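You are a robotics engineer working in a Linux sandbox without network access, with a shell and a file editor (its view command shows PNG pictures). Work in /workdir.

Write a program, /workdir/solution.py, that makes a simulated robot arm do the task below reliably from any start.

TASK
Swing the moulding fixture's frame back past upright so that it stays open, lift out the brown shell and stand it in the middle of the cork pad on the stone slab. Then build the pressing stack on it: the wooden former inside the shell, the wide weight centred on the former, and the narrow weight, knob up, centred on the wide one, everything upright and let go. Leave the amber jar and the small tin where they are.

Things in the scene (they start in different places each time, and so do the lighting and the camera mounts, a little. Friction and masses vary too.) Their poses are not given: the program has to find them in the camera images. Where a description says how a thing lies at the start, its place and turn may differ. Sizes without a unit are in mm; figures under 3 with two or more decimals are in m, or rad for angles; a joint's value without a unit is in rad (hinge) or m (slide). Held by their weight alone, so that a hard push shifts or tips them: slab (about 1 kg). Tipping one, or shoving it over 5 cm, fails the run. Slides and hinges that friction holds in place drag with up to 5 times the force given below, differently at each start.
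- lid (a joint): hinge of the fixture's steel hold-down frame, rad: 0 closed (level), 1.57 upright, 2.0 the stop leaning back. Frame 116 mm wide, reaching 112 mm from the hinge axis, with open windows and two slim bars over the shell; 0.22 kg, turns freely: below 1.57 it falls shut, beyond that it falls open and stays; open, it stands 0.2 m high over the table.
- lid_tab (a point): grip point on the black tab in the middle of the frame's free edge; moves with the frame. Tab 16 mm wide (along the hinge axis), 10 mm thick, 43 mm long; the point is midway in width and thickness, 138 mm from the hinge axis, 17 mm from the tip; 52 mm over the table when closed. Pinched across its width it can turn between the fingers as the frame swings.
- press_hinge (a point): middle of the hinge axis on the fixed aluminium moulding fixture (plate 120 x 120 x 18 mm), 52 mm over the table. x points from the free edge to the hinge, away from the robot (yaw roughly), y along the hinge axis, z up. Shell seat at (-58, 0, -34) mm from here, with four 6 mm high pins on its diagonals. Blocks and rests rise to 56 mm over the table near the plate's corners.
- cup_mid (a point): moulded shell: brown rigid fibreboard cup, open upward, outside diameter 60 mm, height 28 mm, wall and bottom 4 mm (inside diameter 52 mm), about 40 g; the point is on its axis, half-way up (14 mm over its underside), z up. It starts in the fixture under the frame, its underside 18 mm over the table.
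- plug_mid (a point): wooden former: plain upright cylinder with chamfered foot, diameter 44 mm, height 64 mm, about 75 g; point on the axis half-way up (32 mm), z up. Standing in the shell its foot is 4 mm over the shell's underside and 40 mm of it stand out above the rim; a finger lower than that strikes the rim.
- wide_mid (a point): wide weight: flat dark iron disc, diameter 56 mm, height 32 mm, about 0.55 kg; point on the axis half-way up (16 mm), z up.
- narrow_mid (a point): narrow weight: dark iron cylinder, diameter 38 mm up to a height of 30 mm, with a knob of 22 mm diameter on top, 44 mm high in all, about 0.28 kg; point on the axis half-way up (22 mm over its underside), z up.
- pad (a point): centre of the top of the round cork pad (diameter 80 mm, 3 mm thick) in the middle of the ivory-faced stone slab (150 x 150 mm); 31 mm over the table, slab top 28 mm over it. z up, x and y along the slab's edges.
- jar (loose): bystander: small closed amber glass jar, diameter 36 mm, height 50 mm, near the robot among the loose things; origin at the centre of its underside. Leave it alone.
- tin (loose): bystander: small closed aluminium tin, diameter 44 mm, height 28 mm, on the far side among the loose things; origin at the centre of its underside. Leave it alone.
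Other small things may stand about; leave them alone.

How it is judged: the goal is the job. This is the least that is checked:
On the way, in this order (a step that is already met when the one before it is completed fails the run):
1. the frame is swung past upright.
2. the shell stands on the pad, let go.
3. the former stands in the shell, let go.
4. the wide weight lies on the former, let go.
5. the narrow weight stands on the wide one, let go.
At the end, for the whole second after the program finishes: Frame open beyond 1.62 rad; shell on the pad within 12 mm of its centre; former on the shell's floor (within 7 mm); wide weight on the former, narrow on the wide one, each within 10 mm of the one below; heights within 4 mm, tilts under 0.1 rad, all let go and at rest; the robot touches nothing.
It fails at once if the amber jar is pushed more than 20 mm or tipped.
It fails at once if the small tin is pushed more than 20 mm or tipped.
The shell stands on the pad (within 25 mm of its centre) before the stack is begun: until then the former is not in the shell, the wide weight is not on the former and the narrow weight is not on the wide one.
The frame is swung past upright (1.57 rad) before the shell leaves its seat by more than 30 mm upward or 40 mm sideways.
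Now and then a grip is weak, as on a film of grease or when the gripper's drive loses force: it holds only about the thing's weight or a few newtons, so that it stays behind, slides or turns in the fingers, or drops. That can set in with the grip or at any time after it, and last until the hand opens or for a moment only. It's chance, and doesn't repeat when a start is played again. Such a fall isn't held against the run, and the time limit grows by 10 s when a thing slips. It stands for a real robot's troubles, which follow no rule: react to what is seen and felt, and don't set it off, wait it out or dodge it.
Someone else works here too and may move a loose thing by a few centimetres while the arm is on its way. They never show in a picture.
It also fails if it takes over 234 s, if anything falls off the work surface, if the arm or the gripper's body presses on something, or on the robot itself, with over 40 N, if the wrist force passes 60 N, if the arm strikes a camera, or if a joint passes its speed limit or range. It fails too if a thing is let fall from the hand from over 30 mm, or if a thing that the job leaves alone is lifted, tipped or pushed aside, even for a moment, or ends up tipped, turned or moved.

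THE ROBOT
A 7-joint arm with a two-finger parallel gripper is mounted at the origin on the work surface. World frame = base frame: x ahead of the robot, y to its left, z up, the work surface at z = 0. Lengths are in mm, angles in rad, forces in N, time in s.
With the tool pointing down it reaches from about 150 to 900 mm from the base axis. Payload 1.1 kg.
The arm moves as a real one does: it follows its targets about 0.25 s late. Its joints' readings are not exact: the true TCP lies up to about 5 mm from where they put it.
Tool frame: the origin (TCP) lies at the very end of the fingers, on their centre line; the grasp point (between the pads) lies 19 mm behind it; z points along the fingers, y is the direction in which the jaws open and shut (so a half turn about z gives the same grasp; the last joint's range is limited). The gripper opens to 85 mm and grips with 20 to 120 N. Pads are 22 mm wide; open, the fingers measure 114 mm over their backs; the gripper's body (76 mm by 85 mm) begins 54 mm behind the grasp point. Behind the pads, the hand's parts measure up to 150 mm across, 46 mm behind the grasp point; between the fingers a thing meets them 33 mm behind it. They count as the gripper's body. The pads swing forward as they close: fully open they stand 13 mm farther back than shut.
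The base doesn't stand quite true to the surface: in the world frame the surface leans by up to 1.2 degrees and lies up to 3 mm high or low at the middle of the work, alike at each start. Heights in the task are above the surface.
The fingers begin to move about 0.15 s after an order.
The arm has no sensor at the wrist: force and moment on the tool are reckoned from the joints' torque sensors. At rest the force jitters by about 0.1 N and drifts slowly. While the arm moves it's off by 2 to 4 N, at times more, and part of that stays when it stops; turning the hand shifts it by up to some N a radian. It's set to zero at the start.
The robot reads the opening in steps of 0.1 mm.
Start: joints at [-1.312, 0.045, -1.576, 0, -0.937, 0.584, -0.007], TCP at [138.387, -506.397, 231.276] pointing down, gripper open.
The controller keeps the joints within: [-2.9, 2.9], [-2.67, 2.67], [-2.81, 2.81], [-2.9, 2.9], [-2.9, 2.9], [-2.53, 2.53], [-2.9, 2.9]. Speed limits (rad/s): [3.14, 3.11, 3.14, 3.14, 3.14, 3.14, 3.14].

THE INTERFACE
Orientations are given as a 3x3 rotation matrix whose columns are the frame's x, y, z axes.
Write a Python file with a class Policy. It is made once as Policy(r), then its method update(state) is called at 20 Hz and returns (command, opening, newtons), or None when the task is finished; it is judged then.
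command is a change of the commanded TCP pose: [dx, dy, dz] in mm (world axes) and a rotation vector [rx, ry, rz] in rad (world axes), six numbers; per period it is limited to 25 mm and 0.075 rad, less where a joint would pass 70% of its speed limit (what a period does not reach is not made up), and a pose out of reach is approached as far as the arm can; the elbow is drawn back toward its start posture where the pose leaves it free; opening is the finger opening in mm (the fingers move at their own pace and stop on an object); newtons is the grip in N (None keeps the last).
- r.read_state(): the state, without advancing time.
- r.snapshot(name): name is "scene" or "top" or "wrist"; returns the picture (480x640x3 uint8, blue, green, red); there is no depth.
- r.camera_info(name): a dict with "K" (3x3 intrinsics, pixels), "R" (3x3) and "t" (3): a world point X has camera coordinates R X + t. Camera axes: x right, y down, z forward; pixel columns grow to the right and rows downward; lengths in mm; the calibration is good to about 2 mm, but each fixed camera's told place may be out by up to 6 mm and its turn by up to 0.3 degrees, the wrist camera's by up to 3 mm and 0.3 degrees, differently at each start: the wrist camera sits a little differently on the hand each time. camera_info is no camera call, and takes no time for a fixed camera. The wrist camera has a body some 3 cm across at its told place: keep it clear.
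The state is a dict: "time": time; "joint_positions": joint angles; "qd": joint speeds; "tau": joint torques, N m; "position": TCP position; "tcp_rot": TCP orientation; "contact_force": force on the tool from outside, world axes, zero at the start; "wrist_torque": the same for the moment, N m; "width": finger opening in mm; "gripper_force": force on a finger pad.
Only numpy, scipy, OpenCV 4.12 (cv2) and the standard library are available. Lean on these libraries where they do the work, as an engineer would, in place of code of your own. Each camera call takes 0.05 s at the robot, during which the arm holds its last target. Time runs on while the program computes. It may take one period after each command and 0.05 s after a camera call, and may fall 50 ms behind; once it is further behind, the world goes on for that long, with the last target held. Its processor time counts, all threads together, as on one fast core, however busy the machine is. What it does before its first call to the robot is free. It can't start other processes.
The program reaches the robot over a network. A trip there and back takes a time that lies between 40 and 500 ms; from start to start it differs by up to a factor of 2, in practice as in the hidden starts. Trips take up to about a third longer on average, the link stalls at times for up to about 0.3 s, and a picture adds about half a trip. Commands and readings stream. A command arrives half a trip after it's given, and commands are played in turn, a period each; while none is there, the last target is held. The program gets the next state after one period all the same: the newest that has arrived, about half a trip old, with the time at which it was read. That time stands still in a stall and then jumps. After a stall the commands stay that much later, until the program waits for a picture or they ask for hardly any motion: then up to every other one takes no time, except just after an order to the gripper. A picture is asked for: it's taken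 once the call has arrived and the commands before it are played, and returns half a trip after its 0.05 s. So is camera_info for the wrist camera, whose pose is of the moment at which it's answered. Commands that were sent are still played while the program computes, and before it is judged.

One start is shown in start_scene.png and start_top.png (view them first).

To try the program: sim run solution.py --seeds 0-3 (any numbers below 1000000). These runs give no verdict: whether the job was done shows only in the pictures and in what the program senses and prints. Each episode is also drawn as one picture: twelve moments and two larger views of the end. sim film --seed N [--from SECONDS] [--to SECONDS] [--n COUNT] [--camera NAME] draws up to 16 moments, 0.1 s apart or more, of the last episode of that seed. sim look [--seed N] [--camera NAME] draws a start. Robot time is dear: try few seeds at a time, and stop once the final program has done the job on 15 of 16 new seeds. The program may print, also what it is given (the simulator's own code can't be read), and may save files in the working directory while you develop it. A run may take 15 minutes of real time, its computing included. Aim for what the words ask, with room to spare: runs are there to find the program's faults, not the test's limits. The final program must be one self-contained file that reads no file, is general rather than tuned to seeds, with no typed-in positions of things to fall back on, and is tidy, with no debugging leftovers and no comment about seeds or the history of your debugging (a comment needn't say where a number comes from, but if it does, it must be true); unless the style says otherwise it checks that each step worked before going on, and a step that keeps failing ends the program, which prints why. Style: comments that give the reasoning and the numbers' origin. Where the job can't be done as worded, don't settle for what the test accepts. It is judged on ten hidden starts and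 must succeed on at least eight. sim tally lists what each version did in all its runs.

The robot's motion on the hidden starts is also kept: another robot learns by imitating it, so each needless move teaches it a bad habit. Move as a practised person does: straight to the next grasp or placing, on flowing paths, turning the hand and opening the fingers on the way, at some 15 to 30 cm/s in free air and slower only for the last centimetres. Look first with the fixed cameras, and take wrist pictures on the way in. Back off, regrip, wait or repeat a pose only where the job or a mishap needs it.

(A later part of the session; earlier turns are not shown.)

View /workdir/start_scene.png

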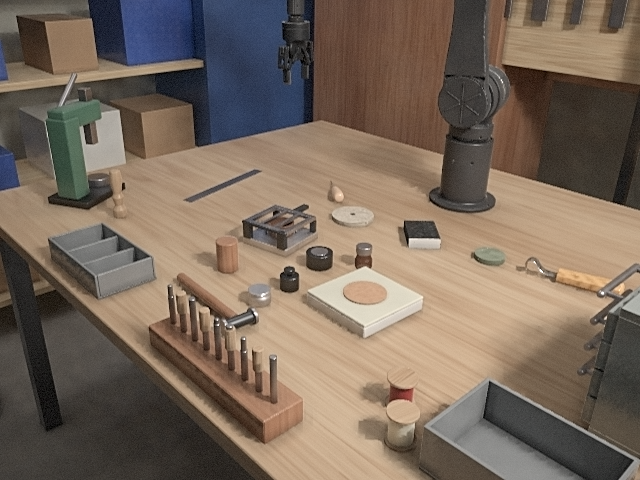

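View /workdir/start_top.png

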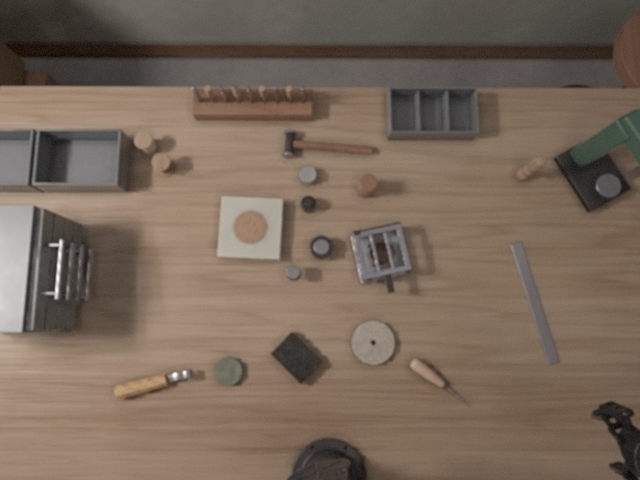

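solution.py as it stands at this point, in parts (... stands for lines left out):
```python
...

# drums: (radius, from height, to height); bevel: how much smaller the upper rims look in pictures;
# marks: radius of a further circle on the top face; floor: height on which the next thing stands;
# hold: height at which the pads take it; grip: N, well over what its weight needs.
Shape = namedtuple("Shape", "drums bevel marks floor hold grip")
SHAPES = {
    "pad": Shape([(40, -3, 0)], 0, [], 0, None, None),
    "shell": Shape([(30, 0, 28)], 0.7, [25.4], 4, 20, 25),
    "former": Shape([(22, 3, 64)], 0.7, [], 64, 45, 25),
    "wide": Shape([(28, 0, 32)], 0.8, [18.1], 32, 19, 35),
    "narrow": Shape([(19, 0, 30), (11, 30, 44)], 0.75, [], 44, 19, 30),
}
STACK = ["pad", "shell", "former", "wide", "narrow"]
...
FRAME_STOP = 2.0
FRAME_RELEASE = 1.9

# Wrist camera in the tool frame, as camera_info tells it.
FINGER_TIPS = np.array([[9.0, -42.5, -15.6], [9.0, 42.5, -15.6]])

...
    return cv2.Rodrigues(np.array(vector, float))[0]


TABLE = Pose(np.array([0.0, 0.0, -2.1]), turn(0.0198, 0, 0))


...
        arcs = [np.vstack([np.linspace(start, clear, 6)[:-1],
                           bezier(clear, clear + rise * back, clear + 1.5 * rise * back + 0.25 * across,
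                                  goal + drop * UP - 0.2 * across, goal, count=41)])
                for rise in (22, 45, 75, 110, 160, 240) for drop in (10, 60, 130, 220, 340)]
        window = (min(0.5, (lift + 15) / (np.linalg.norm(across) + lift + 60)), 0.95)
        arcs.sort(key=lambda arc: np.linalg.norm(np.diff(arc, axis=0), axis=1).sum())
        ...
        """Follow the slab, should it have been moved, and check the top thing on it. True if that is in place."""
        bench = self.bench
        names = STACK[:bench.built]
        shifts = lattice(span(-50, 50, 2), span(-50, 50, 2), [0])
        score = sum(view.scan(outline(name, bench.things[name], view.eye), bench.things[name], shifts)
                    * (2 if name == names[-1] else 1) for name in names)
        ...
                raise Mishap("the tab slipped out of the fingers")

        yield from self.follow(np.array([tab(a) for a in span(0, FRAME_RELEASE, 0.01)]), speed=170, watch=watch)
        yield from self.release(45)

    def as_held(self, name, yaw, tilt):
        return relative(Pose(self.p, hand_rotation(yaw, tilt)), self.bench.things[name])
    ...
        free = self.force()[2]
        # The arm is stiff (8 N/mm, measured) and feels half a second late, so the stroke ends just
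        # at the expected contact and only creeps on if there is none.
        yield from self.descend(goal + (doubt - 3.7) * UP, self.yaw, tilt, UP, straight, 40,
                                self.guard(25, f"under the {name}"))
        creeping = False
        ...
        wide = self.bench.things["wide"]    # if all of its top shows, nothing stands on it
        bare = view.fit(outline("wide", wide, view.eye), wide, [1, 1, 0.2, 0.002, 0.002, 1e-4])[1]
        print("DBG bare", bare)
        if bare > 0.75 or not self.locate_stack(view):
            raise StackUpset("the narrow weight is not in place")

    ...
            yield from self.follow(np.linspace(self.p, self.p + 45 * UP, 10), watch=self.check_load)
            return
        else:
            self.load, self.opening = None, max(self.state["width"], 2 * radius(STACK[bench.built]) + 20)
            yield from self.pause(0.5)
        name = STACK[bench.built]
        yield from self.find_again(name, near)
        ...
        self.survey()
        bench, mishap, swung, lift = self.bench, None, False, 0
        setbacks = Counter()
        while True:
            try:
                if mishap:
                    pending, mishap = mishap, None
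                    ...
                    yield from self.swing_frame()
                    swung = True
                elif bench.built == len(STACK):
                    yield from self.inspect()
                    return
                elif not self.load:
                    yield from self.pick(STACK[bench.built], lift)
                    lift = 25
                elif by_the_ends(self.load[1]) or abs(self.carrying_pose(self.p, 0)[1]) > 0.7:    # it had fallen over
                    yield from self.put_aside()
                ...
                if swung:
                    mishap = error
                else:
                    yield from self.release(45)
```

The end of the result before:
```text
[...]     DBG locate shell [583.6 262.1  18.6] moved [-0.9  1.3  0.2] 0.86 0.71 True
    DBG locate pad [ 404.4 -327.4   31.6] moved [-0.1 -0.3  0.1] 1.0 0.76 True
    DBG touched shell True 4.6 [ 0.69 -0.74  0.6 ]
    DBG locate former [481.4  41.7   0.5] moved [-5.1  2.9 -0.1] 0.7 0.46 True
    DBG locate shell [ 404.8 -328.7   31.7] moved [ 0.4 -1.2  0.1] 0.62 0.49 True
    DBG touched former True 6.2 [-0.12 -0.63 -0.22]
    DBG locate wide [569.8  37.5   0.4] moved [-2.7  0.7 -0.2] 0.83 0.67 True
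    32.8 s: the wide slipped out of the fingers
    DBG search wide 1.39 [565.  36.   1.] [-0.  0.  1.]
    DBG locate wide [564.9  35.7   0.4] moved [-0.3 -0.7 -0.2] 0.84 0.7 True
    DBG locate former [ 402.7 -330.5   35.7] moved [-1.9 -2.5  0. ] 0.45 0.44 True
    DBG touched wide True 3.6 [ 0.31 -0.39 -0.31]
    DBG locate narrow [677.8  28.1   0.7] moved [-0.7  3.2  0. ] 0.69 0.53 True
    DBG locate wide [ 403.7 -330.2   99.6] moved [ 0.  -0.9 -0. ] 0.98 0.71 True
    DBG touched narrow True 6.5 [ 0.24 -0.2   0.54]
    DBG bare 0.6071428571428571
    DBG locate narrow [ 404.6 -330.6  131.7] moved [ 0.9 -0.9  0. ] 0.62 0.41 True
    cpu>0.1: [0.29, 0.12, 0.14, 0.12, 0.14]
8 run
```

```bash
cd /workdir; cat > tl.py <<'E'
import pickle,sys,numpy as np,cv2
L=pickle.load(open(f'd/r{sys.argv[1]}.pkl','rb'))['log']
t=np.array([l[0]['time'] for l in L]); P=np.array([l[0]['position'] for l in L]); W=np.array([l[0]['width'] for l in L]); Y=np.array([l[2] for l in L])
t,k=np.unique(t,return_index=True); P=P[k]; W=W[k]; Y=Y[k]; v=np.r_[0,np.linalg.norm(np.diff(P,axis=0),axis=1)/np.diff(t)]
im=np.full((900,1800,3),255,'u1')
def pl(x,y,c): cv2.polylines(im,[np.c_[x,y].astype('i')],False,c,1,cv2.LINE_AA)
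X=t/t[-1]*1780+10
for s in(0,150,300): pl([0,1800],[330-s]*2,(200,200,200))
pl(X,330-v,(0,0,255)); pl(X,330-W,(0,150,0)); pl(X,330-P[:,2],(255,0,0)); pl(X,200-Y*40,(0,0,0))
pl(500-P[:,1]*.9,880-P[:,2]*1.6,(255,0,0)); pl(1400-P[:,1]*.7,950-P[:,0]*.75,(0,0,0))
cv2.imwrite('w.png',im); print('T',t[-1],'idle',np.diff(t)[v[1:]<10].sum())
E
python3 tl.py 104854; python3 - <<'E'
import cv2,glob,numpy as np,re
fs=[sorted(glob.glob(f'/workdir/pics/film_*_{s}.png'),key=lambda f:int(f.split('_')[1]))[-1] for s in range(10,18)]
I=[]
for f in fs:
    im=cv2.imread(f); I.append(cv2.resize(np.hstack([im[450:675,900:1200],im[800:1025,170:420]]),None,fx=1.6,fy=1.6,interpolation=cv2.INTER_CUBIC))
cv2.imwrite('/workdir/s.png',np.vstack([np.hstack(I[i:i+2]) for i in range(0,8,2)]))
E
```

View /workdir/w.png

View /workdir/s.png

```text
T 48.975 idle 15.233499999999989
```

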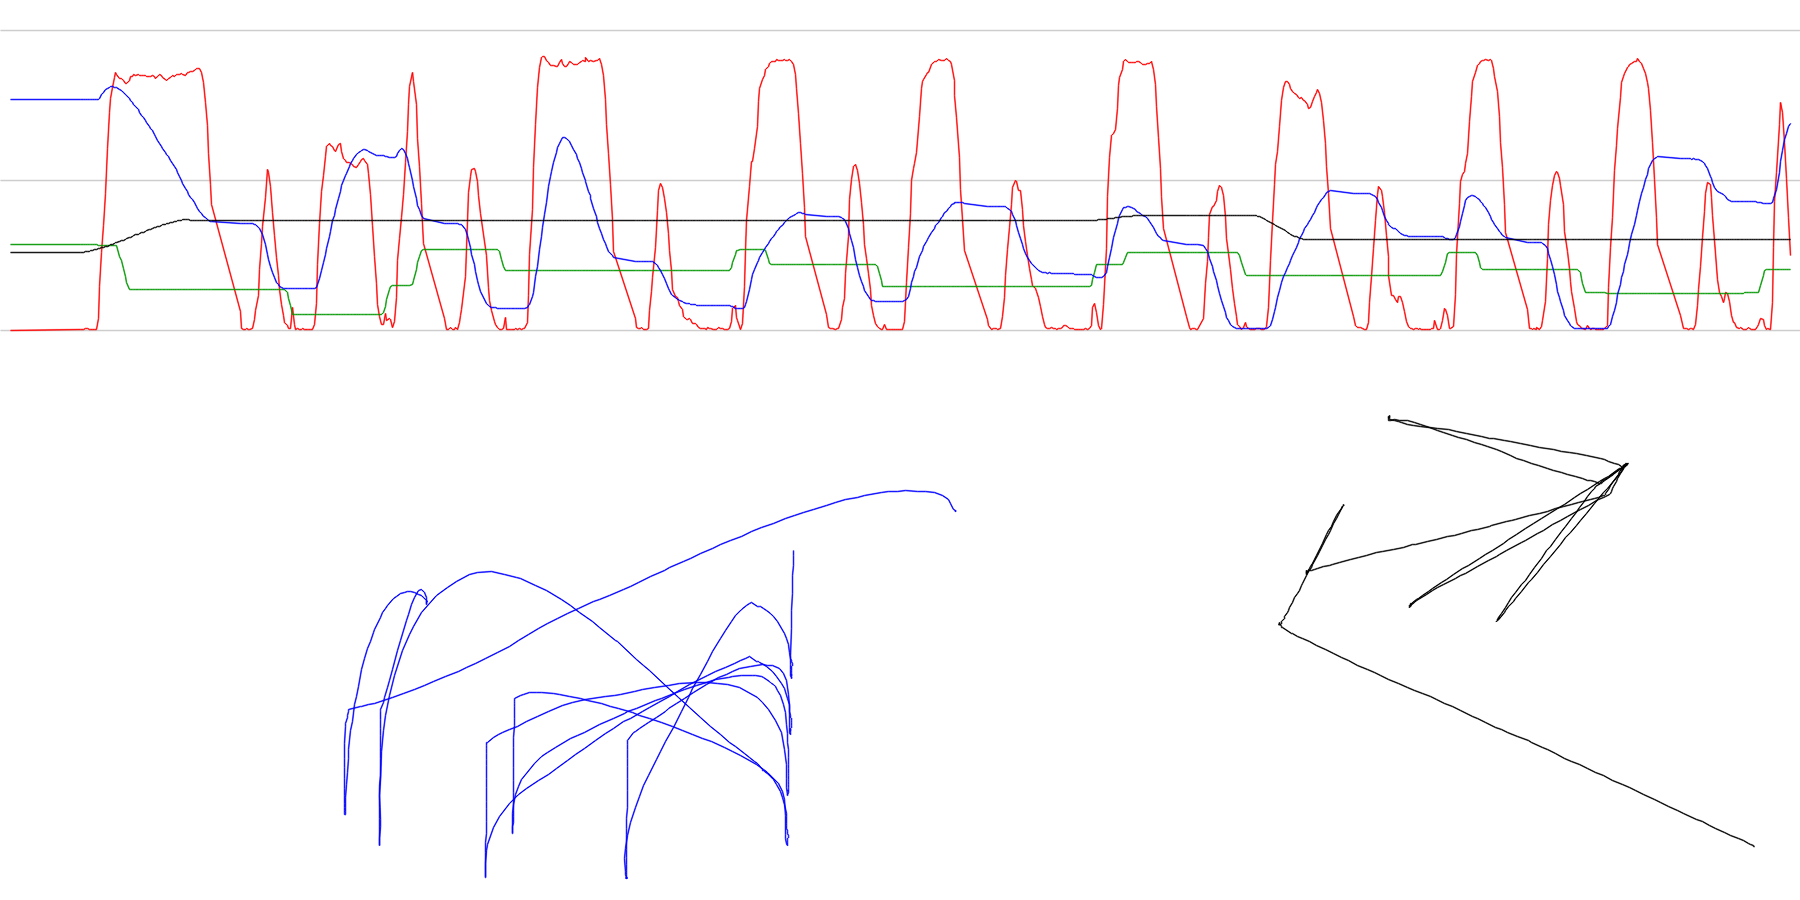

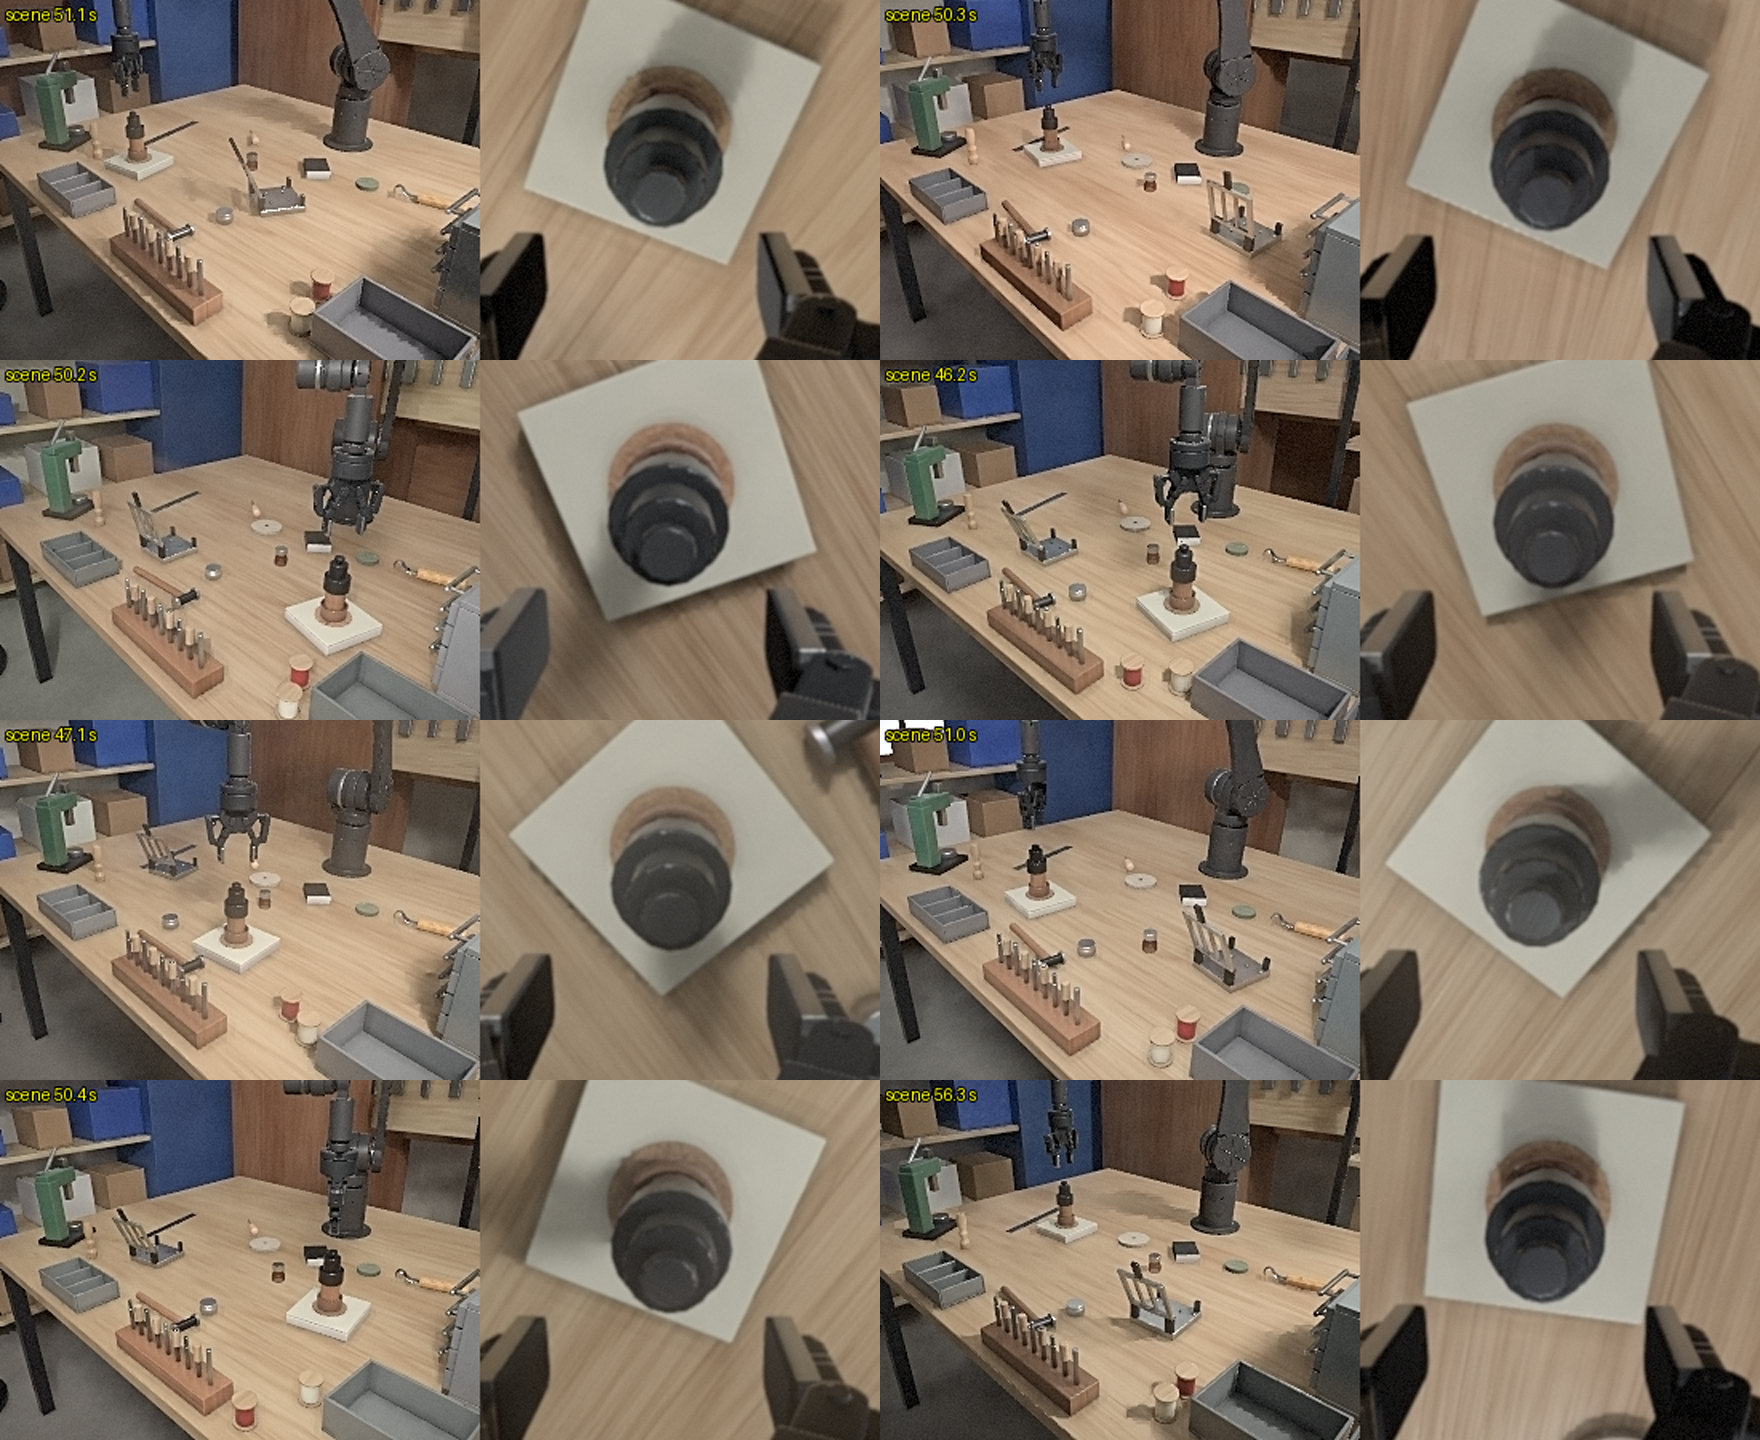

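```bash
cd /workdir; python3 - <<'E'
s=open('solution.py').read()
def rep(a,b):
    global s
    assert s.count(a)==1,(s.count(a),a)
    s=s.replace(a,b)
def between(a,b,new):
    global s
    i=s.index(a); j=s.index(b,i) if b else len(s)
    s=s[:i]+new+s[j:]
rep("for rise in (22, 45, 75, 110, 160, 240) for","for rise in (22 if lift else 0, 45, 75, 110, 160, 240) for")
rep("goal + (doubt - 3.7) * UP","goal + (doubt - 4.1) * UP")
rep("if bare > 0.75 or","if bare > 0.8 or")
rep("[25.4], 4, 20, 25)","[25.4], 4, 20, 20)"); rep("[], 64, 45, 25)","[], 64, 45, 20)"); rep("[18.1], 32, 19, 35)","[18.1], 32, 19, 28)"); rep("[], 44, 19, 30)","[], 44, 19, 22)")
rep("grip: N, well over what its weight needs.","grip: N, several times its weight, yet light enough\n# to let it slide in the pads if it is set down too hard.")
rep("lattice(span(-50, 50, 2), span(-50, 50, 2), [0])","lattice(span(-56, 56, 2), span(-56, 56, 2), [0])")
rep('''            self.load, self.opening = None, max(self.state["width"], 2 * radius(STACK[bench.built]) + 20)
            yield from self.pause(0.5)''','''            yield from self.release(max(self.state["width"], 2 * radius(STACK[bench.built]) + 20))''')
rep("        while True:\n            try:","        for _ in range(60):    # ten rounds do when nothing goes wrong\n            try:")
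rep('''                    yield from self.release(45)
''' + '', '''                    yield from self.release(45)
        raise Failure("putting things right leads nowhere")
''') if s.count("                    yield from self.release(45)\n")==1 else print("??")
rep('''                    yield from self.inspect()
''','''                    yield from self.inspect()
                    offsets = [np.linalg.norm((bench.things[name].p - bench.things[base].p)[:2])
                               for base, name in zip(STACK, STACK[1:])]
                    print("The stack stands; mm off centre, from the shell up:", np.round(offsets, 1))
''')
between("# Wrist camera in the tool frame","ALL_YAWS",'''# Inner corners of the open fingers' ends in the tool frame, as the wrist camera sees them on
# average over its varying mounts.
FINGER_TIPS = np.array([[9.0, -42.5, -15.6], [9.0, 42.5, -15.6]])

# The stated start pose, which is the first target, less the reading at the start.
START_SAG = np.array([0.07, -0.36, 0.65])

''')
rep('''TABLE = Pose(''','''# The surface in the base frame, measured by touching down at three places; it is alike at each
# start. All else is reckoned in this frame, and the wrist pictures refine the height as they come.
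TABLE = Pose(''')
open('solution_dbg.py','w').write(s)
import re
s=''.join(l for l in s.splitlines(True) if '"DBG' not in l)
open('solution.py','w').write(s)
E
python3 -m pyflakes solution.py 2>&1 | head; cat -n solution.py | sed -n '1,135p;385,1000p'
```

```text
solution.py:951:13: local variable 'new' is assigned to but never used
     1	"""Open the moulding fixture, stand its shell on the cork pad and build the pressing stack on it.
     2	
     3	The fixed cameras give the layout to about a centimetre. Each grasp and each placing is then aimed
     4	from one wrist picture, taken on the way in, by fitting the known outline of the thing to its edges.
     5	Units are mm, rad, N and s. A round thing's pose is the centre of its underside and its axis.
     6	"""
     7	from collections import Counter, namedtuple
     8	from functools import cached_property
     9	
    10	import cv2
    11	import numpy as np
    12	from scipy.ndimage import gaussian_filter1d
    13	from scipy.optimize import least_squares
    14	from scipy.spatial import cKDTree
    15	
    16	DT = 0.05
    17	UP = np.array([0.0, 0.0, 1.0])
    18	Pose = namedtuple("Pose", "p R")
    19	
    20	# drums: (radius, from height, to height); bevel: how much smaller the upper rims look in pictures;
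    21	# marks: radius of a further circle on the top face; floor: height on which the next thing stands;
    22	# hold: height at which the pads take it; grip: N, several times its weight, yet light enough
    23	# to let it slide in the pads if it is set down too hard.
    24	Shape = namedtuple("Shape", "drums bevel marks floor hold grip")
    25	SHAPES = {
    26	    "pad": Shape([(40, -3, 0)], 0, [], 0, None, None),
    27	    "shell": Shape([(30, 0, 28)], 0.7, [25.4], 4, 20, 20),
    28	    "former": Shape([(22, 3, 64)], 0.7, [], 64, 45, 20),
    29	    "wide": Shape([(28, 0, 32)], 0.8, [18.1], 32, 19, 28),
    30	    "narrow": Shape([(19, 0, 30), (11, 30, 44)], 0.75, [], 44, 19, 22),
    31	}
    32	STACK = ["pad", "shell", "former", "wide", "narrow"]
    33	
    34	HINGE_HEIGHT, SLAB_TOP, PAD_TOP = 52, 28, 31
    35	SEAT = np.array([-58.0, 0.0, -34.0])
    36	TAB_RADIUS, TAB_WIDTH = 138, 16
    37	FRAME_STOP = 2.0
    38	FRAME_RELEASE = 1.9
    39	
    40	# Inner corners of the open fingers' ends in the tool frame, as the wrist camera sees them on
    41	# average over its varying mounts.
    42	FINGER_TIPS = np.array([[9.0, -42.5, -15.6], [9.0, 42.5, -15.6]])
    43	
    44	# The stated start pose, which is the first target, less the reading at the start.
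    45	START_SAG = np.array([0.07, -0.36, 0.65])
    46	
    47	ALL_YAWS = np.linspace(-np.pi, np.pi, 32, endpoint=False)
    48	BITE = 12          # how far the finger ends reach past the held point
    49	FREE_SPEED = 270
    50	ACCELERATION = 650
    51	LEAD = 0.09        # the servo's own lag, measured as 0.1 s; targets run ahead by nearly that much
    52	TURN_LEVER = 250   # mm of path counted per rad, which keeps turns under the 1.5 rad/s command limit
    53	
    54	
    55	class Mishap(Exception):
    56	    """A step went wrong in a way that another try may mend."""
    57	
    58	
    59	class FrameShut(Mishap):
    60	    """The frame is closed over the shell."""
    61	
    62	
    63	class StackUpset(Mishap):
    64	    """The thing placed last is not as it should be."""
    65	
    66	
    67	class Failure(Exception):
    68	    """The job cannot go on."""
    69	
    70	
    71	# ---------------------------------------------------------------------------------- geometry
    72	
    73	def turn(*vector):
    74	    return cv2.Rodrigues(np.array(vector, float))[0]
    75	
    76	
    77	# The surface in the base frame, measured by touching down at three places; it is alike at each
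    78	# start. All else is reckoned in this frame, and the wrist pictures refine the height as they come.
    79	TABLE = Pose(np.array([0.0, 0.0, -2.1]), turn(0.0198, 0, 0))
    80	
    81	
    82	def hand_rotation(yaw, tilt):
    83	    """Hand pointing down with the camera towards `yaw`, tilted about the line of the jaws."""
    84	    return turn(0, 0, yaw) @ np.diag([1.0, -1.0, -1.0]) @ turn(0, tilt, 0)
    85	
    86	
    87	def heading(yaw):
    88	    return np.array([np.cos(yaw), np.sin(yaw), 0.0])
    89	
    90	
    91	def upright(p):
    92	    return Pose(np.array(p, float), np.eye(3))
    93	
    94	
    95	def apply(pose, points):
    96	    return np.asarray(points, float) @ pose.R.T + pose.p
    97	
    98	
    99	def compose(a, b):
   100	    return Pose(apply(a, b.p), a.R @ b.R)
   101	
   102	
   103	def relative(a, b):
   104	    return Pose(a.R.T @ (b.p - a.p), a.R.T @ b.R)
   105	
   106	
   107	def lean(pose):
   108	    return np.arccos(np.clip(pose.R[2, 2], -1, 1))
   109	
   110	
   111	def swivel(pose):
   112	    """Doubt about a thing's turn on the table; it only matters for one that lies on its side."""
   113	    return 0.1 if 1 < lean(pose) < 2 else 1e-4
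   114	
   115	
   116	def radius(name):
   117	    return SHAPES[name].drums[0][0]
   118	
   119	
   120	def height(name):
   121	    return SHAPES[name].drums[-1][2]
   122	
   123	
   124	def by_the_ends(held):
   125	    """Whether a thing with this pose in the tool frame has its axis along the line of the jaws."""
   126	    return abs(held.R[1, 2]) > 0.7
   127	
   128	
   129	def girth(name, held):
   130	    """Opening at which the pads meet the thing."""
   131	    return height(name) if by_the_ends(held) else 2 * radius(name)
   132	
   133	
   134	def opening_for(name, held):
   135	    return min(girth(name, held) + 22, 80)
   385	        return s[k] + fine, b * peak[rows, k - 1]
   386	
   387	
   388	def told_view(image, info):
   389	    R = np.array(info["R"]).T
   390	    return View(image, np.array(info["K"]), relative(TABLE, Pose(-R @ info["t"], R)))
   391	
   392	
   393	def true_mount(image, K, told):
   394	    """Correct the wrist camera's place on the hand by where it sees the two open fingers' ends."""
   395	    view = View(image, K, told)
   396	    grey = view.colour[..., 0]
   397	    gv, gu = np.gradient(grey)
   398	    corners = []
   399	
   400	    def crest(values):
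   401	        k = 1 + int(np.argmax(values[1:-1]))
   402	        a, b, c = values[k - 1:k + 2]
   403	        return k + 0.5 * (c - a) / max(2 * b - a - c, 1e-6)
   404	
   405	    for (u, v), inward in zip(view.pixels(FINGER_TIPS).round().astype(int), (1, -1)):
   406	        rows = np.arange(v + 11, v + 29)
   407	        face = np.polyfit(rows, [u - 16 + crest(inward * gu[row, u - 16:u + 17]) for row in rows], 1)
   408	        column = int(round(np.polyval(face, v + 2) - 4.5 * inward))
   409	        end = v - 16 + crest(-gv[v - 16:v + 17, column - 1:column + 2].mean(1))
   410	        corners.append((np.polyval(face, end), end))
   411	
   412	    def misses(x):
   413	        view.eye = told.p + x
   414	        return (view.pixels(FINGER_TIPS) - corners).ravel()
   415	
   416	    fit = least_squares(misses, np.zeros(3))
   417	    plausible = abs(fit.fun).max() < 2 and np.linalg.norm(fit.x) < 7
   418	    return Pose(told.p + fit.x, told.R) if plausible else told
   419	
   420	
   421	def tones(image, rows=slice(None, None, 4)):
   422	    """Lightness, redness and greyness as log ratios to the bare table, which fills most of a picture."""
   423	    b, g, r = cv2.split(np.log(cv2.GaussianBlur(image.astype(np.float32), (0, 0), 0.8) + 6))
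   424	    return [f - np.median(f[rows, ::4]) for f in ((b + g + r) / 3, r - g, b - r)]
   425	
   426	
   427	class Plan:
   428	    """The tones of the top picture, laid flat at a height, 2 mm a cell."""
   429	
   430	    XY = np.stack(np.meshgrid(np.arange(250, 860, 2.0), np.arange(-500, 500, 2.0), indexing="ij"), -1)
   431	
   432	    def __init__(self, view, z):
   433	        flat = sample(view.image, view.pixels(np.dstack([self.XY, np.full(self.XY.shape[:2], z)])))
   434	        self.light, self.red, self.grey = tones(flat)
   435	
   436	    @staticmethod
   437	    def ring(inner, outer):
   438	        n = outer // 2
   439	        r = 2 * np.hypot(*np.mgrid[-n:n + 1, -n:n + 1])
   440	        return ((r >= inner) & (r <= outer)).astype(np.uint8)
   441	
   442	    def mean(self, f, *radii):
   443	        kernel = self.ring(*radii)
   444	        return cv2.filter2D(f, -1, kernel / kernel.sum())
   445	
   446	    def likeness(self, name):
   447	        """Score of each cell as the thing's centre, from the colours in rings around it."""
   448	        light, mean, ring = self.light, self.mean, self.ring
   449	        grey = np.clip(self.grey, 0, 0.25)
   450	        if name == "pad":        # cork amid bright ivory
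   451	            rim = mean(grey, 48, 70)
   452	            return np.minimum(mean(np.minimum(light, 0.25), 48, 70), rim - mean(grey, 0, 34)) + rim
   453	        if name == "fixture":    # grey metal round the dark shell
   454	            return mean(grey, 36, 56) - mean(grey, 86, 96) + 0.1 * np.clip(-mean(light, 0, 14), 0, 1)
   455	        if name == "former":     # redder than the table, and unlike a handle it ends all round
   456	            red = cv2.GaussianBlur(np.clip(self.red, 0, 0.12), (0, 0), 1)
   457	            return (cv2.erode(red, ring(0, 12)) + mean(red, 0, 20) - mean(red, 30, 38)
   458	                    - cv2.dilate(red, ring(38, 40)) - 0.3 * np.maximum(mean(light, 0, 16), 0))
   459	        if name == "wide":       # a dark ring round a bright centre
   460	            return (2 * np.minimum(mean(light, 0, 14), mean(light, 33, 39))
   461	                    - mean(light, 21, 26) - cv2.dilate(light, ring(22, 25)))
   462	        return (mean(light, 24, 30) + cv2.erode(light, ring(26, 28))     # a small dark spot
   463	                - mean(light, 0, 17) - cv2.dilate(light, ring(0, 14)))
   464	
   465	    def peaks(self, name, allowed, count=1):
   466	        score = np.where(allowed, self.likeness(name), -np.inf)
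   467	        found = []
   468	        for _ in range(count):
   469	            cell = np.unravel_index(np.argmax(score), score.shape)
   470	            found.append((score[cell], self.XY[cell]))
   471	            score[self.distance(self.XY[cell]) < 40] = -np.inf
   472	        return found
   473	
   474	    def distance(self, xy):
   475	        return np.hypot(self.XY[..., 0] - xy[0], self.XY[..., 1] - xy[1])
   476	
   477	    def square_yaw(self, centre, half):
   478	        """Turn, within 45 degrees, of a grey square: its corners show as a fourfold pattern."""
   479	        around = np.vstack([circle(k * half, 0, 120)[:, :2] for k in (1.12, 1.2, 1.28)])
   480	        cells = (centre + around - self.XY[0, 0]) / 2
   481	        grey = sample(np.clip(self.grey, 0, 0.2), cells[None, :, ::-1])[0]
   482	        return np.angle(-np.sum(grey * np.exp(4j * np.arctan2(around[:, 1], around[:, 0])))) / 4
   483	
   484	    def occupied(self):
   485	        mask = (self.grey > 0.14) | (self.red > 0.065) | (self.light < -0.8)
   486	        return cv2.morphologyEx(mask.astype(np.uint8), cv2.MORPH_OPEN, np.ones((3, 3), np.uint8)) > 0
   487	
   488	
   489	# ---------------------------------------------------------------------------------- the bench
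   490	
   491	class Bench:
   492	    """What is known of the things on the table."""
   493	
   494	    def __init__(self, top, scene):
   495	        low, high = Plan(top, 32), Plan(top, 54)
   496	        x, y = np.moveaxis(Plan.XY, -1, 0)
   497	        free = (x > 320) & (np.hypot(x, y) < 830) & (abs(y) < 440)
   498	        unknown = high.occupied()
   499	        self.things, self.levels, self.frame_open = {}, [], False
   500	        self.built = 1    # how many of STACK are in place
   501	
   502	        pad = low.peaks("pad", free)[0][1]
   503	        self.slab = Pose(np.r_[pad, 0], turn(0, 0, low.square_yaw(pad, 75)))
   504	        self.things["pad"] = upright([*pad, PAD_TOP])
   505	        seat = high.peaks("fixture", free & (low.distance(pad) > 120))[0][1]
   506	        yaw = high.square_yaw(seat, 58)
   507	        self.hinge = Pose(np.r_[seat, HINGE_HEIGHT] - SEAT[0] * heading(yaw), turn(0, 0, yaw))
   508	        self.things["shell"] = upright(apply(self.hinge, SEAT))
   509	        for centre, R, half in ((pad, self.slab.R, 75), (seat, self.hinge.R, 60)):
   510	            beyond = abs((Plan.XY - centre) @ R[:2, :2]).max(-1) - half
   511	            free &= beyond > 12
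   512	            unknown &= beyond > 16
   513	        tab = high.distance(apply(self.hinge, [-TAB_RADIUS, 0, 0])) < 28
   514	        free &= ~tab
   515	        unknown &= ~tab
   516	
   517	        for name in ("wide", "narrow", "former"):
   518	            # Colour proposes a few places; the outline in both cameras chooses among them.
   519	            options = []
   520	            peaks = low.peaks(name, free, 3)
   521	            for colour, xy in peaks:
   522	                pose = upright([*xy, 0])
   523	                shifts = lattice(span(-10, 10, 2), span(-10, 10, 2), [0])
   524	                above = top.scan(outline(name, pose, top.eye), pose, shifts)
   525	                aside = scene.scan(outline(name, pose, scene.eye, sides=True), pose, 2 * shifts)
   526	                options.append((colour / abs(peaks[0][0]) + 2 * above.max() + 2 * aside.max(), pose))
   527	            self.things[name] = max(options, key=lambda option: option[0])[1]
   528	            away = low.distance(self.things[name].p)
   529	            free &= away > radius(name) + 15
   530	            unknown &= away > radius(name) + 16
   531	
   532	        # Whatever else stands about is taken to be as tall as the jar.
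   533	        xy = Plan.XY[::3, ::3][unknown[::3, ::3]]
   534	        self.clutter = np.column_stack([xy, np.full(len(xy), 50.0)])
   535	
   536	    def shift(self, offset, names):
   537	        """Move the named things, and the slab with its pad."""
   538	        for name in names:
   539	            self.things[name] = Pose(self.things[name].p + offset, self.things[name].R)
   540	        self.slab = Pose(self.things["pad"].p - PAD_TOP * UP, self.slab.R)
   541	
   542	    def spot(self, base):
   543	        """Where the underside of the next thing belongs."""
   544	        return self.things[base].p + SHAPES[base].floor * UP
   545	
   546	    def in_place(self, name):
   547	        pose, miss = self.things[name], self.things[name].p - self.spot(STACK[STACK.index(name) - 1])
   548	        return lean(pose) < 0.1 and np.hypot(*miss[:2]) < 7 and abs(miss[2]) < 6
   549	
   550	    def floor(self, p):
   551	        """Height of whatever a thing let go over p would come to stand on."""
   552	        for name in reversed(STACK[:self.built]):
   553	            if np.linalg.norm((p - self.things[name].p)[:2]) < min(radius(name), 32):
   554	                return self.spot(name)[2]
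   555	        if abs(relative(self.slab, upright(p)).p[:2]).max() < 75:
   556	            return self.slab.p[2] + SLAB_TOP
   557	        if abs(relative(self.hinge, upright(p)).p - SEAT)[:2].max() < 60:
   558	            return apply(self.hinge, SEAT)[2]
   559	        return self.table(p)
   560	
   561	    def free_spot(self, near, name):
< truncated lines 314-495 >
...10, 160, 240) for drop in (10, 60, 130, 220, 340)]
   744	        window = (min(0.5, (lift + 15) / (np.linalg.norm(across) + lift + 60)), 0.95)
   745	        arcs.sort(key=lambda arc: np.linalg.norm(np.diff(arc, axis=0), axis=1).sum())
   746	        best = None
   747	        for arc in arcs:
   748	            probes = np.r_[0:len(arc):3]
   749	            rotations = np.array([hand_rotation(*a) for a in self.attitudes(arc, yaw, tilt, window)[probes]])
   750	            near = points[points[:, 2] > arc[:, 2].min() - 70]
   751	            gap = clearance(near, arc[probes], rotations, self.opening, self.load)
   752	            # Both ends may be tight: there the gap need only grow as the hand leaves its line.
   753	            aside = np.linalg.norm(np.cross(arc[probes] - start, back), axis=1)
   754	            need = np.minimum(np.minimum(margin, gap[0] - 3 + 0.25 * aside), gap[-1] - 3)
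   755	            spare = (gap - need).min()
   756	            if best is None or spare > best[0]:
   757	                best = spare, arc
   758	            if spare >= 0:
   759	                break
   760	        if best[0] < 4 - margin:
   761	            raise Failure("there is no clear way for the hand")
   762	
   763	        def on_the_way():
   764	            if opening and np.linalg.norm(self.p - start) > min(110, 0.6 * np.linalg.norm(goal - start)):
   765	                self.opening = opening
   766	            self.check_load()
   767	
   768	        # A strongly tilted wrist must turn its joints much faster for the same motion.
   769	        speed = FREE_SPEED if max(abs(tilt), abs(self.tilt)) < 0.7 else 160
   770	        yield from self.follow(best[1], yaw, tilt, window, speed, watch=on_the_way)
   771	        self.opening = opening or self.opening
   772	
   773	    def descend(self, goal, yaw, tilt, axis, straight, arrive, watch):
   774	        """Curve onto the line through the goal and run the last `straight` mm along it."""
   775	        gate = goal + straight * axis
   776	        lead = max((self.p - gate) @ axis, 0)
   777	        curve = bezier(self.p, gate + 0.7 * lead * axis, gate)
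   778	        path = np.vstack([curve, np.linspace(gate, goal, 12)[1:]])
   779	        share = 1 - straight / (straight + np.linalg.norm(self.p - gate))
   780	        yield from self.follow(path, yaw, tilt, (0, max(share, 0.1)), 160, arrive, watch)
   781	
   782	    def guard(self, limit, what):
   783	        """A watch that raises when the force on the hand has changed by more than the limit."""
   784	        before = self.force()
   785	
   786	        def watch():
   787	            if np.linalg.norm(self.force() - before) > limit:
   788	                raise Mishap(f"the hand met something {what}")
   789	            self.check_load()
   790	        return watch
   791	
   792	    def holding(self):
   793	        return self.state["width"] > girth(*self.load) - 6
   794	
   795	    def check_load(self):
   796	        if self.load and not self.holding():
   797	            raise Mishap(f"the {self.load[0]} slipped out of the fingers")
   798	
   799	    def close(self, width, grip, what):
   800	        """Grip a thing of this width. A grip that stays weak is let go and taken once more."""
   801	        for retry in (False, True):
   802	            if retry:
   803	                yield from self.release(width + 10)
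   804	                yield from self.pause(0.3)
   805	            self.opening, self.grip = 0.0, grip
   806	            seated, parted = 0, not retry
   807	            for _ in range(60):
   808	                yield np.zeros(6)
   809	                now = self.state["width"]
   810	                parted = parted or now > width + 4
   811	                if now < width - 5:
   812	                    raise Mishap(f"the fingers closed past the {what}")
   813	                seated = seated + 1 if parted and now < width + 3 else 0
   814	                if seated >= 2 and self.state["gripper_force"] > 0.6 * grip:
   815	                    return
   816	                if seated > 14:
   817	                    break
   818	        raise Mishap(f"the fingers got no firm hold of the {what}")
   819	
   820	    def release(self, opening):
   821	        self.opening, self.load = opening, None
   822	        yield from self.pause(0.25)    # the fingers start 0.15 s late, and the arm no sooner
   823	
   824	    def choose_attitude(self, options, position, opening, skip, favoured=None):
   825	        """The yaw and tilt among the options with room to spare and the least turning, and that room."""
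   826	        goals = np.array([position(*option) for option in options])
   827	        bearing = np.arctan2(goals[0, 1], goals[0, 0])
   828	        yaws, tilts = np.array(options).T
   829	        yaws = bearing + (yaws - bearing + np.pi) % (2 * np.pi) - np.pi
   830	        points = self.bench.obstacles(skip)
   831	        points = points[(np.linalg.norm(points[:, :2] - goals[0, :2], axis=1) < 130 + 0.6 * points[:, 2])
   832	                        & (points[:, 2] > goals[:, 2].min() - 1)]
   833	        gap = clearance(points, goals, np.array([hand_rotation(*o) for o in options]), opening)
   834	        cost = 0.5 * abs(yaws - self.yaw) + 4 * abs(tilts) + (np.maximum(16 - gap, 0) / 5) ** 2
   835	        cost += 2 * (tilts < -0.7)                   # the camera would look from very low
   836	        cost += 100 * (abs(yaws - bearing) > 2.5)    # the last joint ends at 2.9
   837	        if favoured is not None:
   838	            cost += 0.7 * (1 - np.cos(yaws - favoured))
   839	        k = np.argmin(cost)
   840	        return yaws[k], tilts[k], gap[k]
   841	
   842	    # ------------------------------------------------------------------------------ looking
   843	
   844	    def look(self):
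   845	        """Wrist picture. The arm trails its targets by 0.25 s, so it is given that long to arrive."""
   846	        yield from self.pause(0.25)
   847	        image = self.robot.snapshot("wrist")
   848	        self.state = self.robot.read_state()
   849	        tool = self.tool()
   850	        if self.still():
   851	            self.catch_up()
   852	        view = View(image, self.K, compose(tool, self.mount))
   853	        view.hide(apply(tool, lattice([-30, 11], [-75, 75], [-73, -80])))    # the palm
   854	        fingers = [apply(tool, lattice([x0, x1], [y0, y1], [front, -75]))
   855	                   for x0, x1, y0, y1, front in hand_boxes(self.state["width"])[:4]]
   856	        if self.load:
   857	            self.check_load()
   858	            self.locate_load(view)
   859	        for box in fingers:
   860	            view.hide(box)
   861	        return view
   862	
   863	    def locate(self, view, name, reach, slack=0.2):
   864	        """Find a thing within reach of where it is believed to be; None if it is not there.
   865	
   866	        Its size in the picture gives its height only roughly, so that may change by little (slack).
   867	        """
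   868	        guess = self.bench.things[name]
   869	        shifts = lattice(span(-reach, reach, 2), span(-reach, reach, 2), [0])
   870	        score = view.scan(outline(name, guess, view.eye), guess, shifts)
   871	        start = Pose(guess.p + shifts[np.argmax(score * (1 - np.linalg.norm(shifts, axis=1) / 300))], guess.R)
   872	        # The thin pad's shadow hugs its edge, so that edge is found by colour alone.
   873	        pose, share = view.fit(outline(name, start, view.eye), start, [3, 3, slack, 0.003, 0.003, swivel(start)],
   874	                               brightness=name != "pad")
   875	        enough = 0.72 if np.linalg.norm(pose.p - guess.p) < 10 else 0.85
   876	        return pose if share + score.max() > enough and view.resembles(name, pose, False) else None
   877	
   878	    def locate_stack(self, view):
   879	        """Follow the slab, should it have been moved, and check the top thing on it. True if that is in place."""
   880	        bench = self.bench
   881	        names = STACK[:bench.built]
   882	        shifts = lattice(span(-56, 56, 2), span(-56, 56, 2), [0])
   883	        score = sum(view.scan(outline(name, bench.things[name], view.eye), bench.things[name], shifts)
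   884	                    * (2 if name == names[-1] else 1) for name in names)
   885	        shift = shifts[np.argmax(score * (1 - np.linalg.norm(shifts, axis=1) / 200))]
   886	        if np.linalg.norm(shift) > 7:
   887	            bench.shift(shift, names)
   888	        top = names[-1]
   889	        pose = self.locate(view, top, 8, slack=2 if top == "pad" else 0.2)
   890	        if pose is None:
   891	            return False
   892	        if top == "pad":
   893	            bench.shift(pose.p - bench.things["pad"].p, names)
   894	            bench.levels.append(bench.slab.p)
   895	            return True
   896	        # Where the hand let it go and where it is seen are about equally sure, if they agree.
   897	        if np.linalg.norm(shift) <= 7 and np.linalg.norm(pose.p - bench.things[top].p) < 4:
   898	            pose = upright((pose.p + bench.things[top].p) / 2)
   899	        bench.things[top] = pose
   900	        return bench.in_place(top)
   901	
   902	    def wrong_end_up(self, view, pose):
   903	        """The former's ends differ too little in shape, so its top is known again by the wood's grain."""
   904	        grain = view.grain(pose)
   905	        if self.top_grain is None:
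   906	            self.top_grain = grain
   907	        if self.ends_seen is None:
   908	            return False
   909	        seen = self.ends_seen
   910	        seen.append(max(np.sum(self.top_grain * np.roll(grain, k, 0)) for k in range(len(grain))))
   911	        # Different ends have matched by up to 0.55. In another light the same end may do no better,
   912	        # so a poor match has the other end shown too, and the better of the two wins.
   913	        wrong = seen[-1] < 0.6 and (len(seen) == 1 or len(seen) == 2 and seen[1] < seen[0])
   914	        if not wrong:
   915	            self.ends_seen = None
   916	        return wrong
   917	
   918	    def locate_frame(self, view, reach, swing):
   919	        """Hinge pose that the closed frame would have, and the share of its outline that is seen."""
   920	        edges, hinge = frame_outline(), self.bench.hinge
   921	        shifts = lattice(span(-reach, reach, 2), span(-reach, reach, 2), [-4, 0, 4])
   922	        options = []
   923	        for angle in span(-swing, swing, 0.03):
   924	            R = turn(0, 0, angle) @ hinge.R
   925	            pose = Pose(apply(hinge, SEAT) - R @ SEAT, R)
   926	            score = view.scan(edges, pose, shifts)
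   927	            options.append((score.max(), Pose(pose.p + shifts[score.argmax()], R)))
   928	        pose = max(options, key=lambda option: option[0])[1]
   929	        pose, share = view.fit(edges, pose, [3, 3, 4, 0.003, 0.003, 0.03])
   930	        return pose, share
   931	
   932	    def locate_load(self, view):
   933	        """Measure how the thing sits between the pads, which lets it slide and turn in one plane."""
   934	        name, held = self.load
   935	        tool = self.tool()
   936	        pivot = apply(held, SHAPES[name].hold * UP)
   937	        shifts = lattice(span(-8, 8, 1), [0], span(-4, 28, 2)) @ tool.R.T
   938	
   939	        def fit(guess, sigma):
   940	            return view.fit(outline(name, guess, view.eye, sides=True), guess, sigma, tool.R)
   941	
   942	        pose, share = fit(compose(tool, held), [0.5, 0.5, 0.2, 0.002, 0.002, 0.002])
   943	        if share < 0.6:
   944	            options = []
   945	            for angle in span(-0.7, 0.7, 0.1):
   946	                R = turn(0, angle, 0)
   947	                guess = compose(tool, Pose(pivot + R @ (held.p - pivot), R @ held.R))
   948	                score = view.scan(outline(name, guess, view.eye, sides=True), guess, shifts)
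   949	                options.append((score.max(), Pose(guess.p + shifts[score.argmax()], guess.R)))
   950	            slipped, better = fit(max(options, key=lambda option: option[0])[1], [2, 0.5, 2, 0.003, 0.03, 0.003])
   951	            new = relative(tool, slipped)
   952	            if better > share + 0.2:
   953	                pose, share, self.slid = slipped, better, True
   954	        if share > 0.45:
   955	            self.load = name, relative(tool, pose)
   956	        view.hide(apply(compose(tool, self.load[1]), hull_points(name)))
   957	
   958	    # ------------------------------------------------------------------------------ the steps
   959	
   960	    def survey(self):
   961	        robot = self.robot
   962	        top, scene = (told_view(robot.snapshot(name), robot.camera_info(name)) for name in ("top", "scene"))
   963	        told = told_view(robot.snapshot("wrist"), robot.camera_info("wrist"))
   964	        self.state = robot.read_state()
   965	        self.K = told.K
   966	        self.mount = true_mount(told.image, told.K, relative(self.tool(), told.camera))
   967	        self.bench = Bench(top, scene)
   968	
   969	    def swing_frame(self):
   970	        """Pinch the tab from above and lead it along its arc; it turns between the pads."""
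   971	        bench = self.bench
   972	
   973	        def tab(angle):
   974	            return apply(bench.hinge, [-TAB_RADIUS * np.cos(angle), 0, TAB_RADIUS * np.sin(angle)]) - BITE * UP
   975	
   976	        def facing():
   977	            return np.arctan2(bench.hinge.R[1, 0], bench.hinge.R[0, 0])
   978	
   979	        yield from self.travel(tab(0) + 65 * UP, facing(), 0, opening=40, lift=0)
   980	        view = yield from self.look()
   981	        hinge, share = self.locate_frame(view, 24, 0.12)
   982	        if share < 0.55:
   983	            if bench.frame_open:    # it got away beyond upright; the look at the shell will confirm that
   984	                return
   985	            raise Mishap("the closed frame was not recognised")
   986	        if not bench.levels:    # the first close look shows the top camera's error, which all things share
   987	            error = (apply(hinge, SEAT) - apply(bench.hinge, SEAT)) * [1, 1, 0]
   988	            bench.shift(error, STACK)
   989	            bench.clutter += error
   990	        bench.hinge, bench.things["shell"] = hinge, upright(apply(hinge, SEAT))
   991	        bench.levels.append(hinge.p - HINGE_HEIGHT * UP)
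   992	        strain = self.guard(34, "while swinging the frame")
   993	        yield from self.descend(tab(0), facing(), 0, UP, 28, 70, self.guard(20, "at the tab"))
   994	        yield from self.close(TAB_WIDTH, 20, "tab")
   995	        bench.frame_open = True    # from here on, paths must allow for it
   996	
   997	        def watch():
   998	            strain()
   999	            if self.state["width"] < TAB_WIDTH - 6:
  1000	                raise Mishap("the tab slipped out of the fingers")
```

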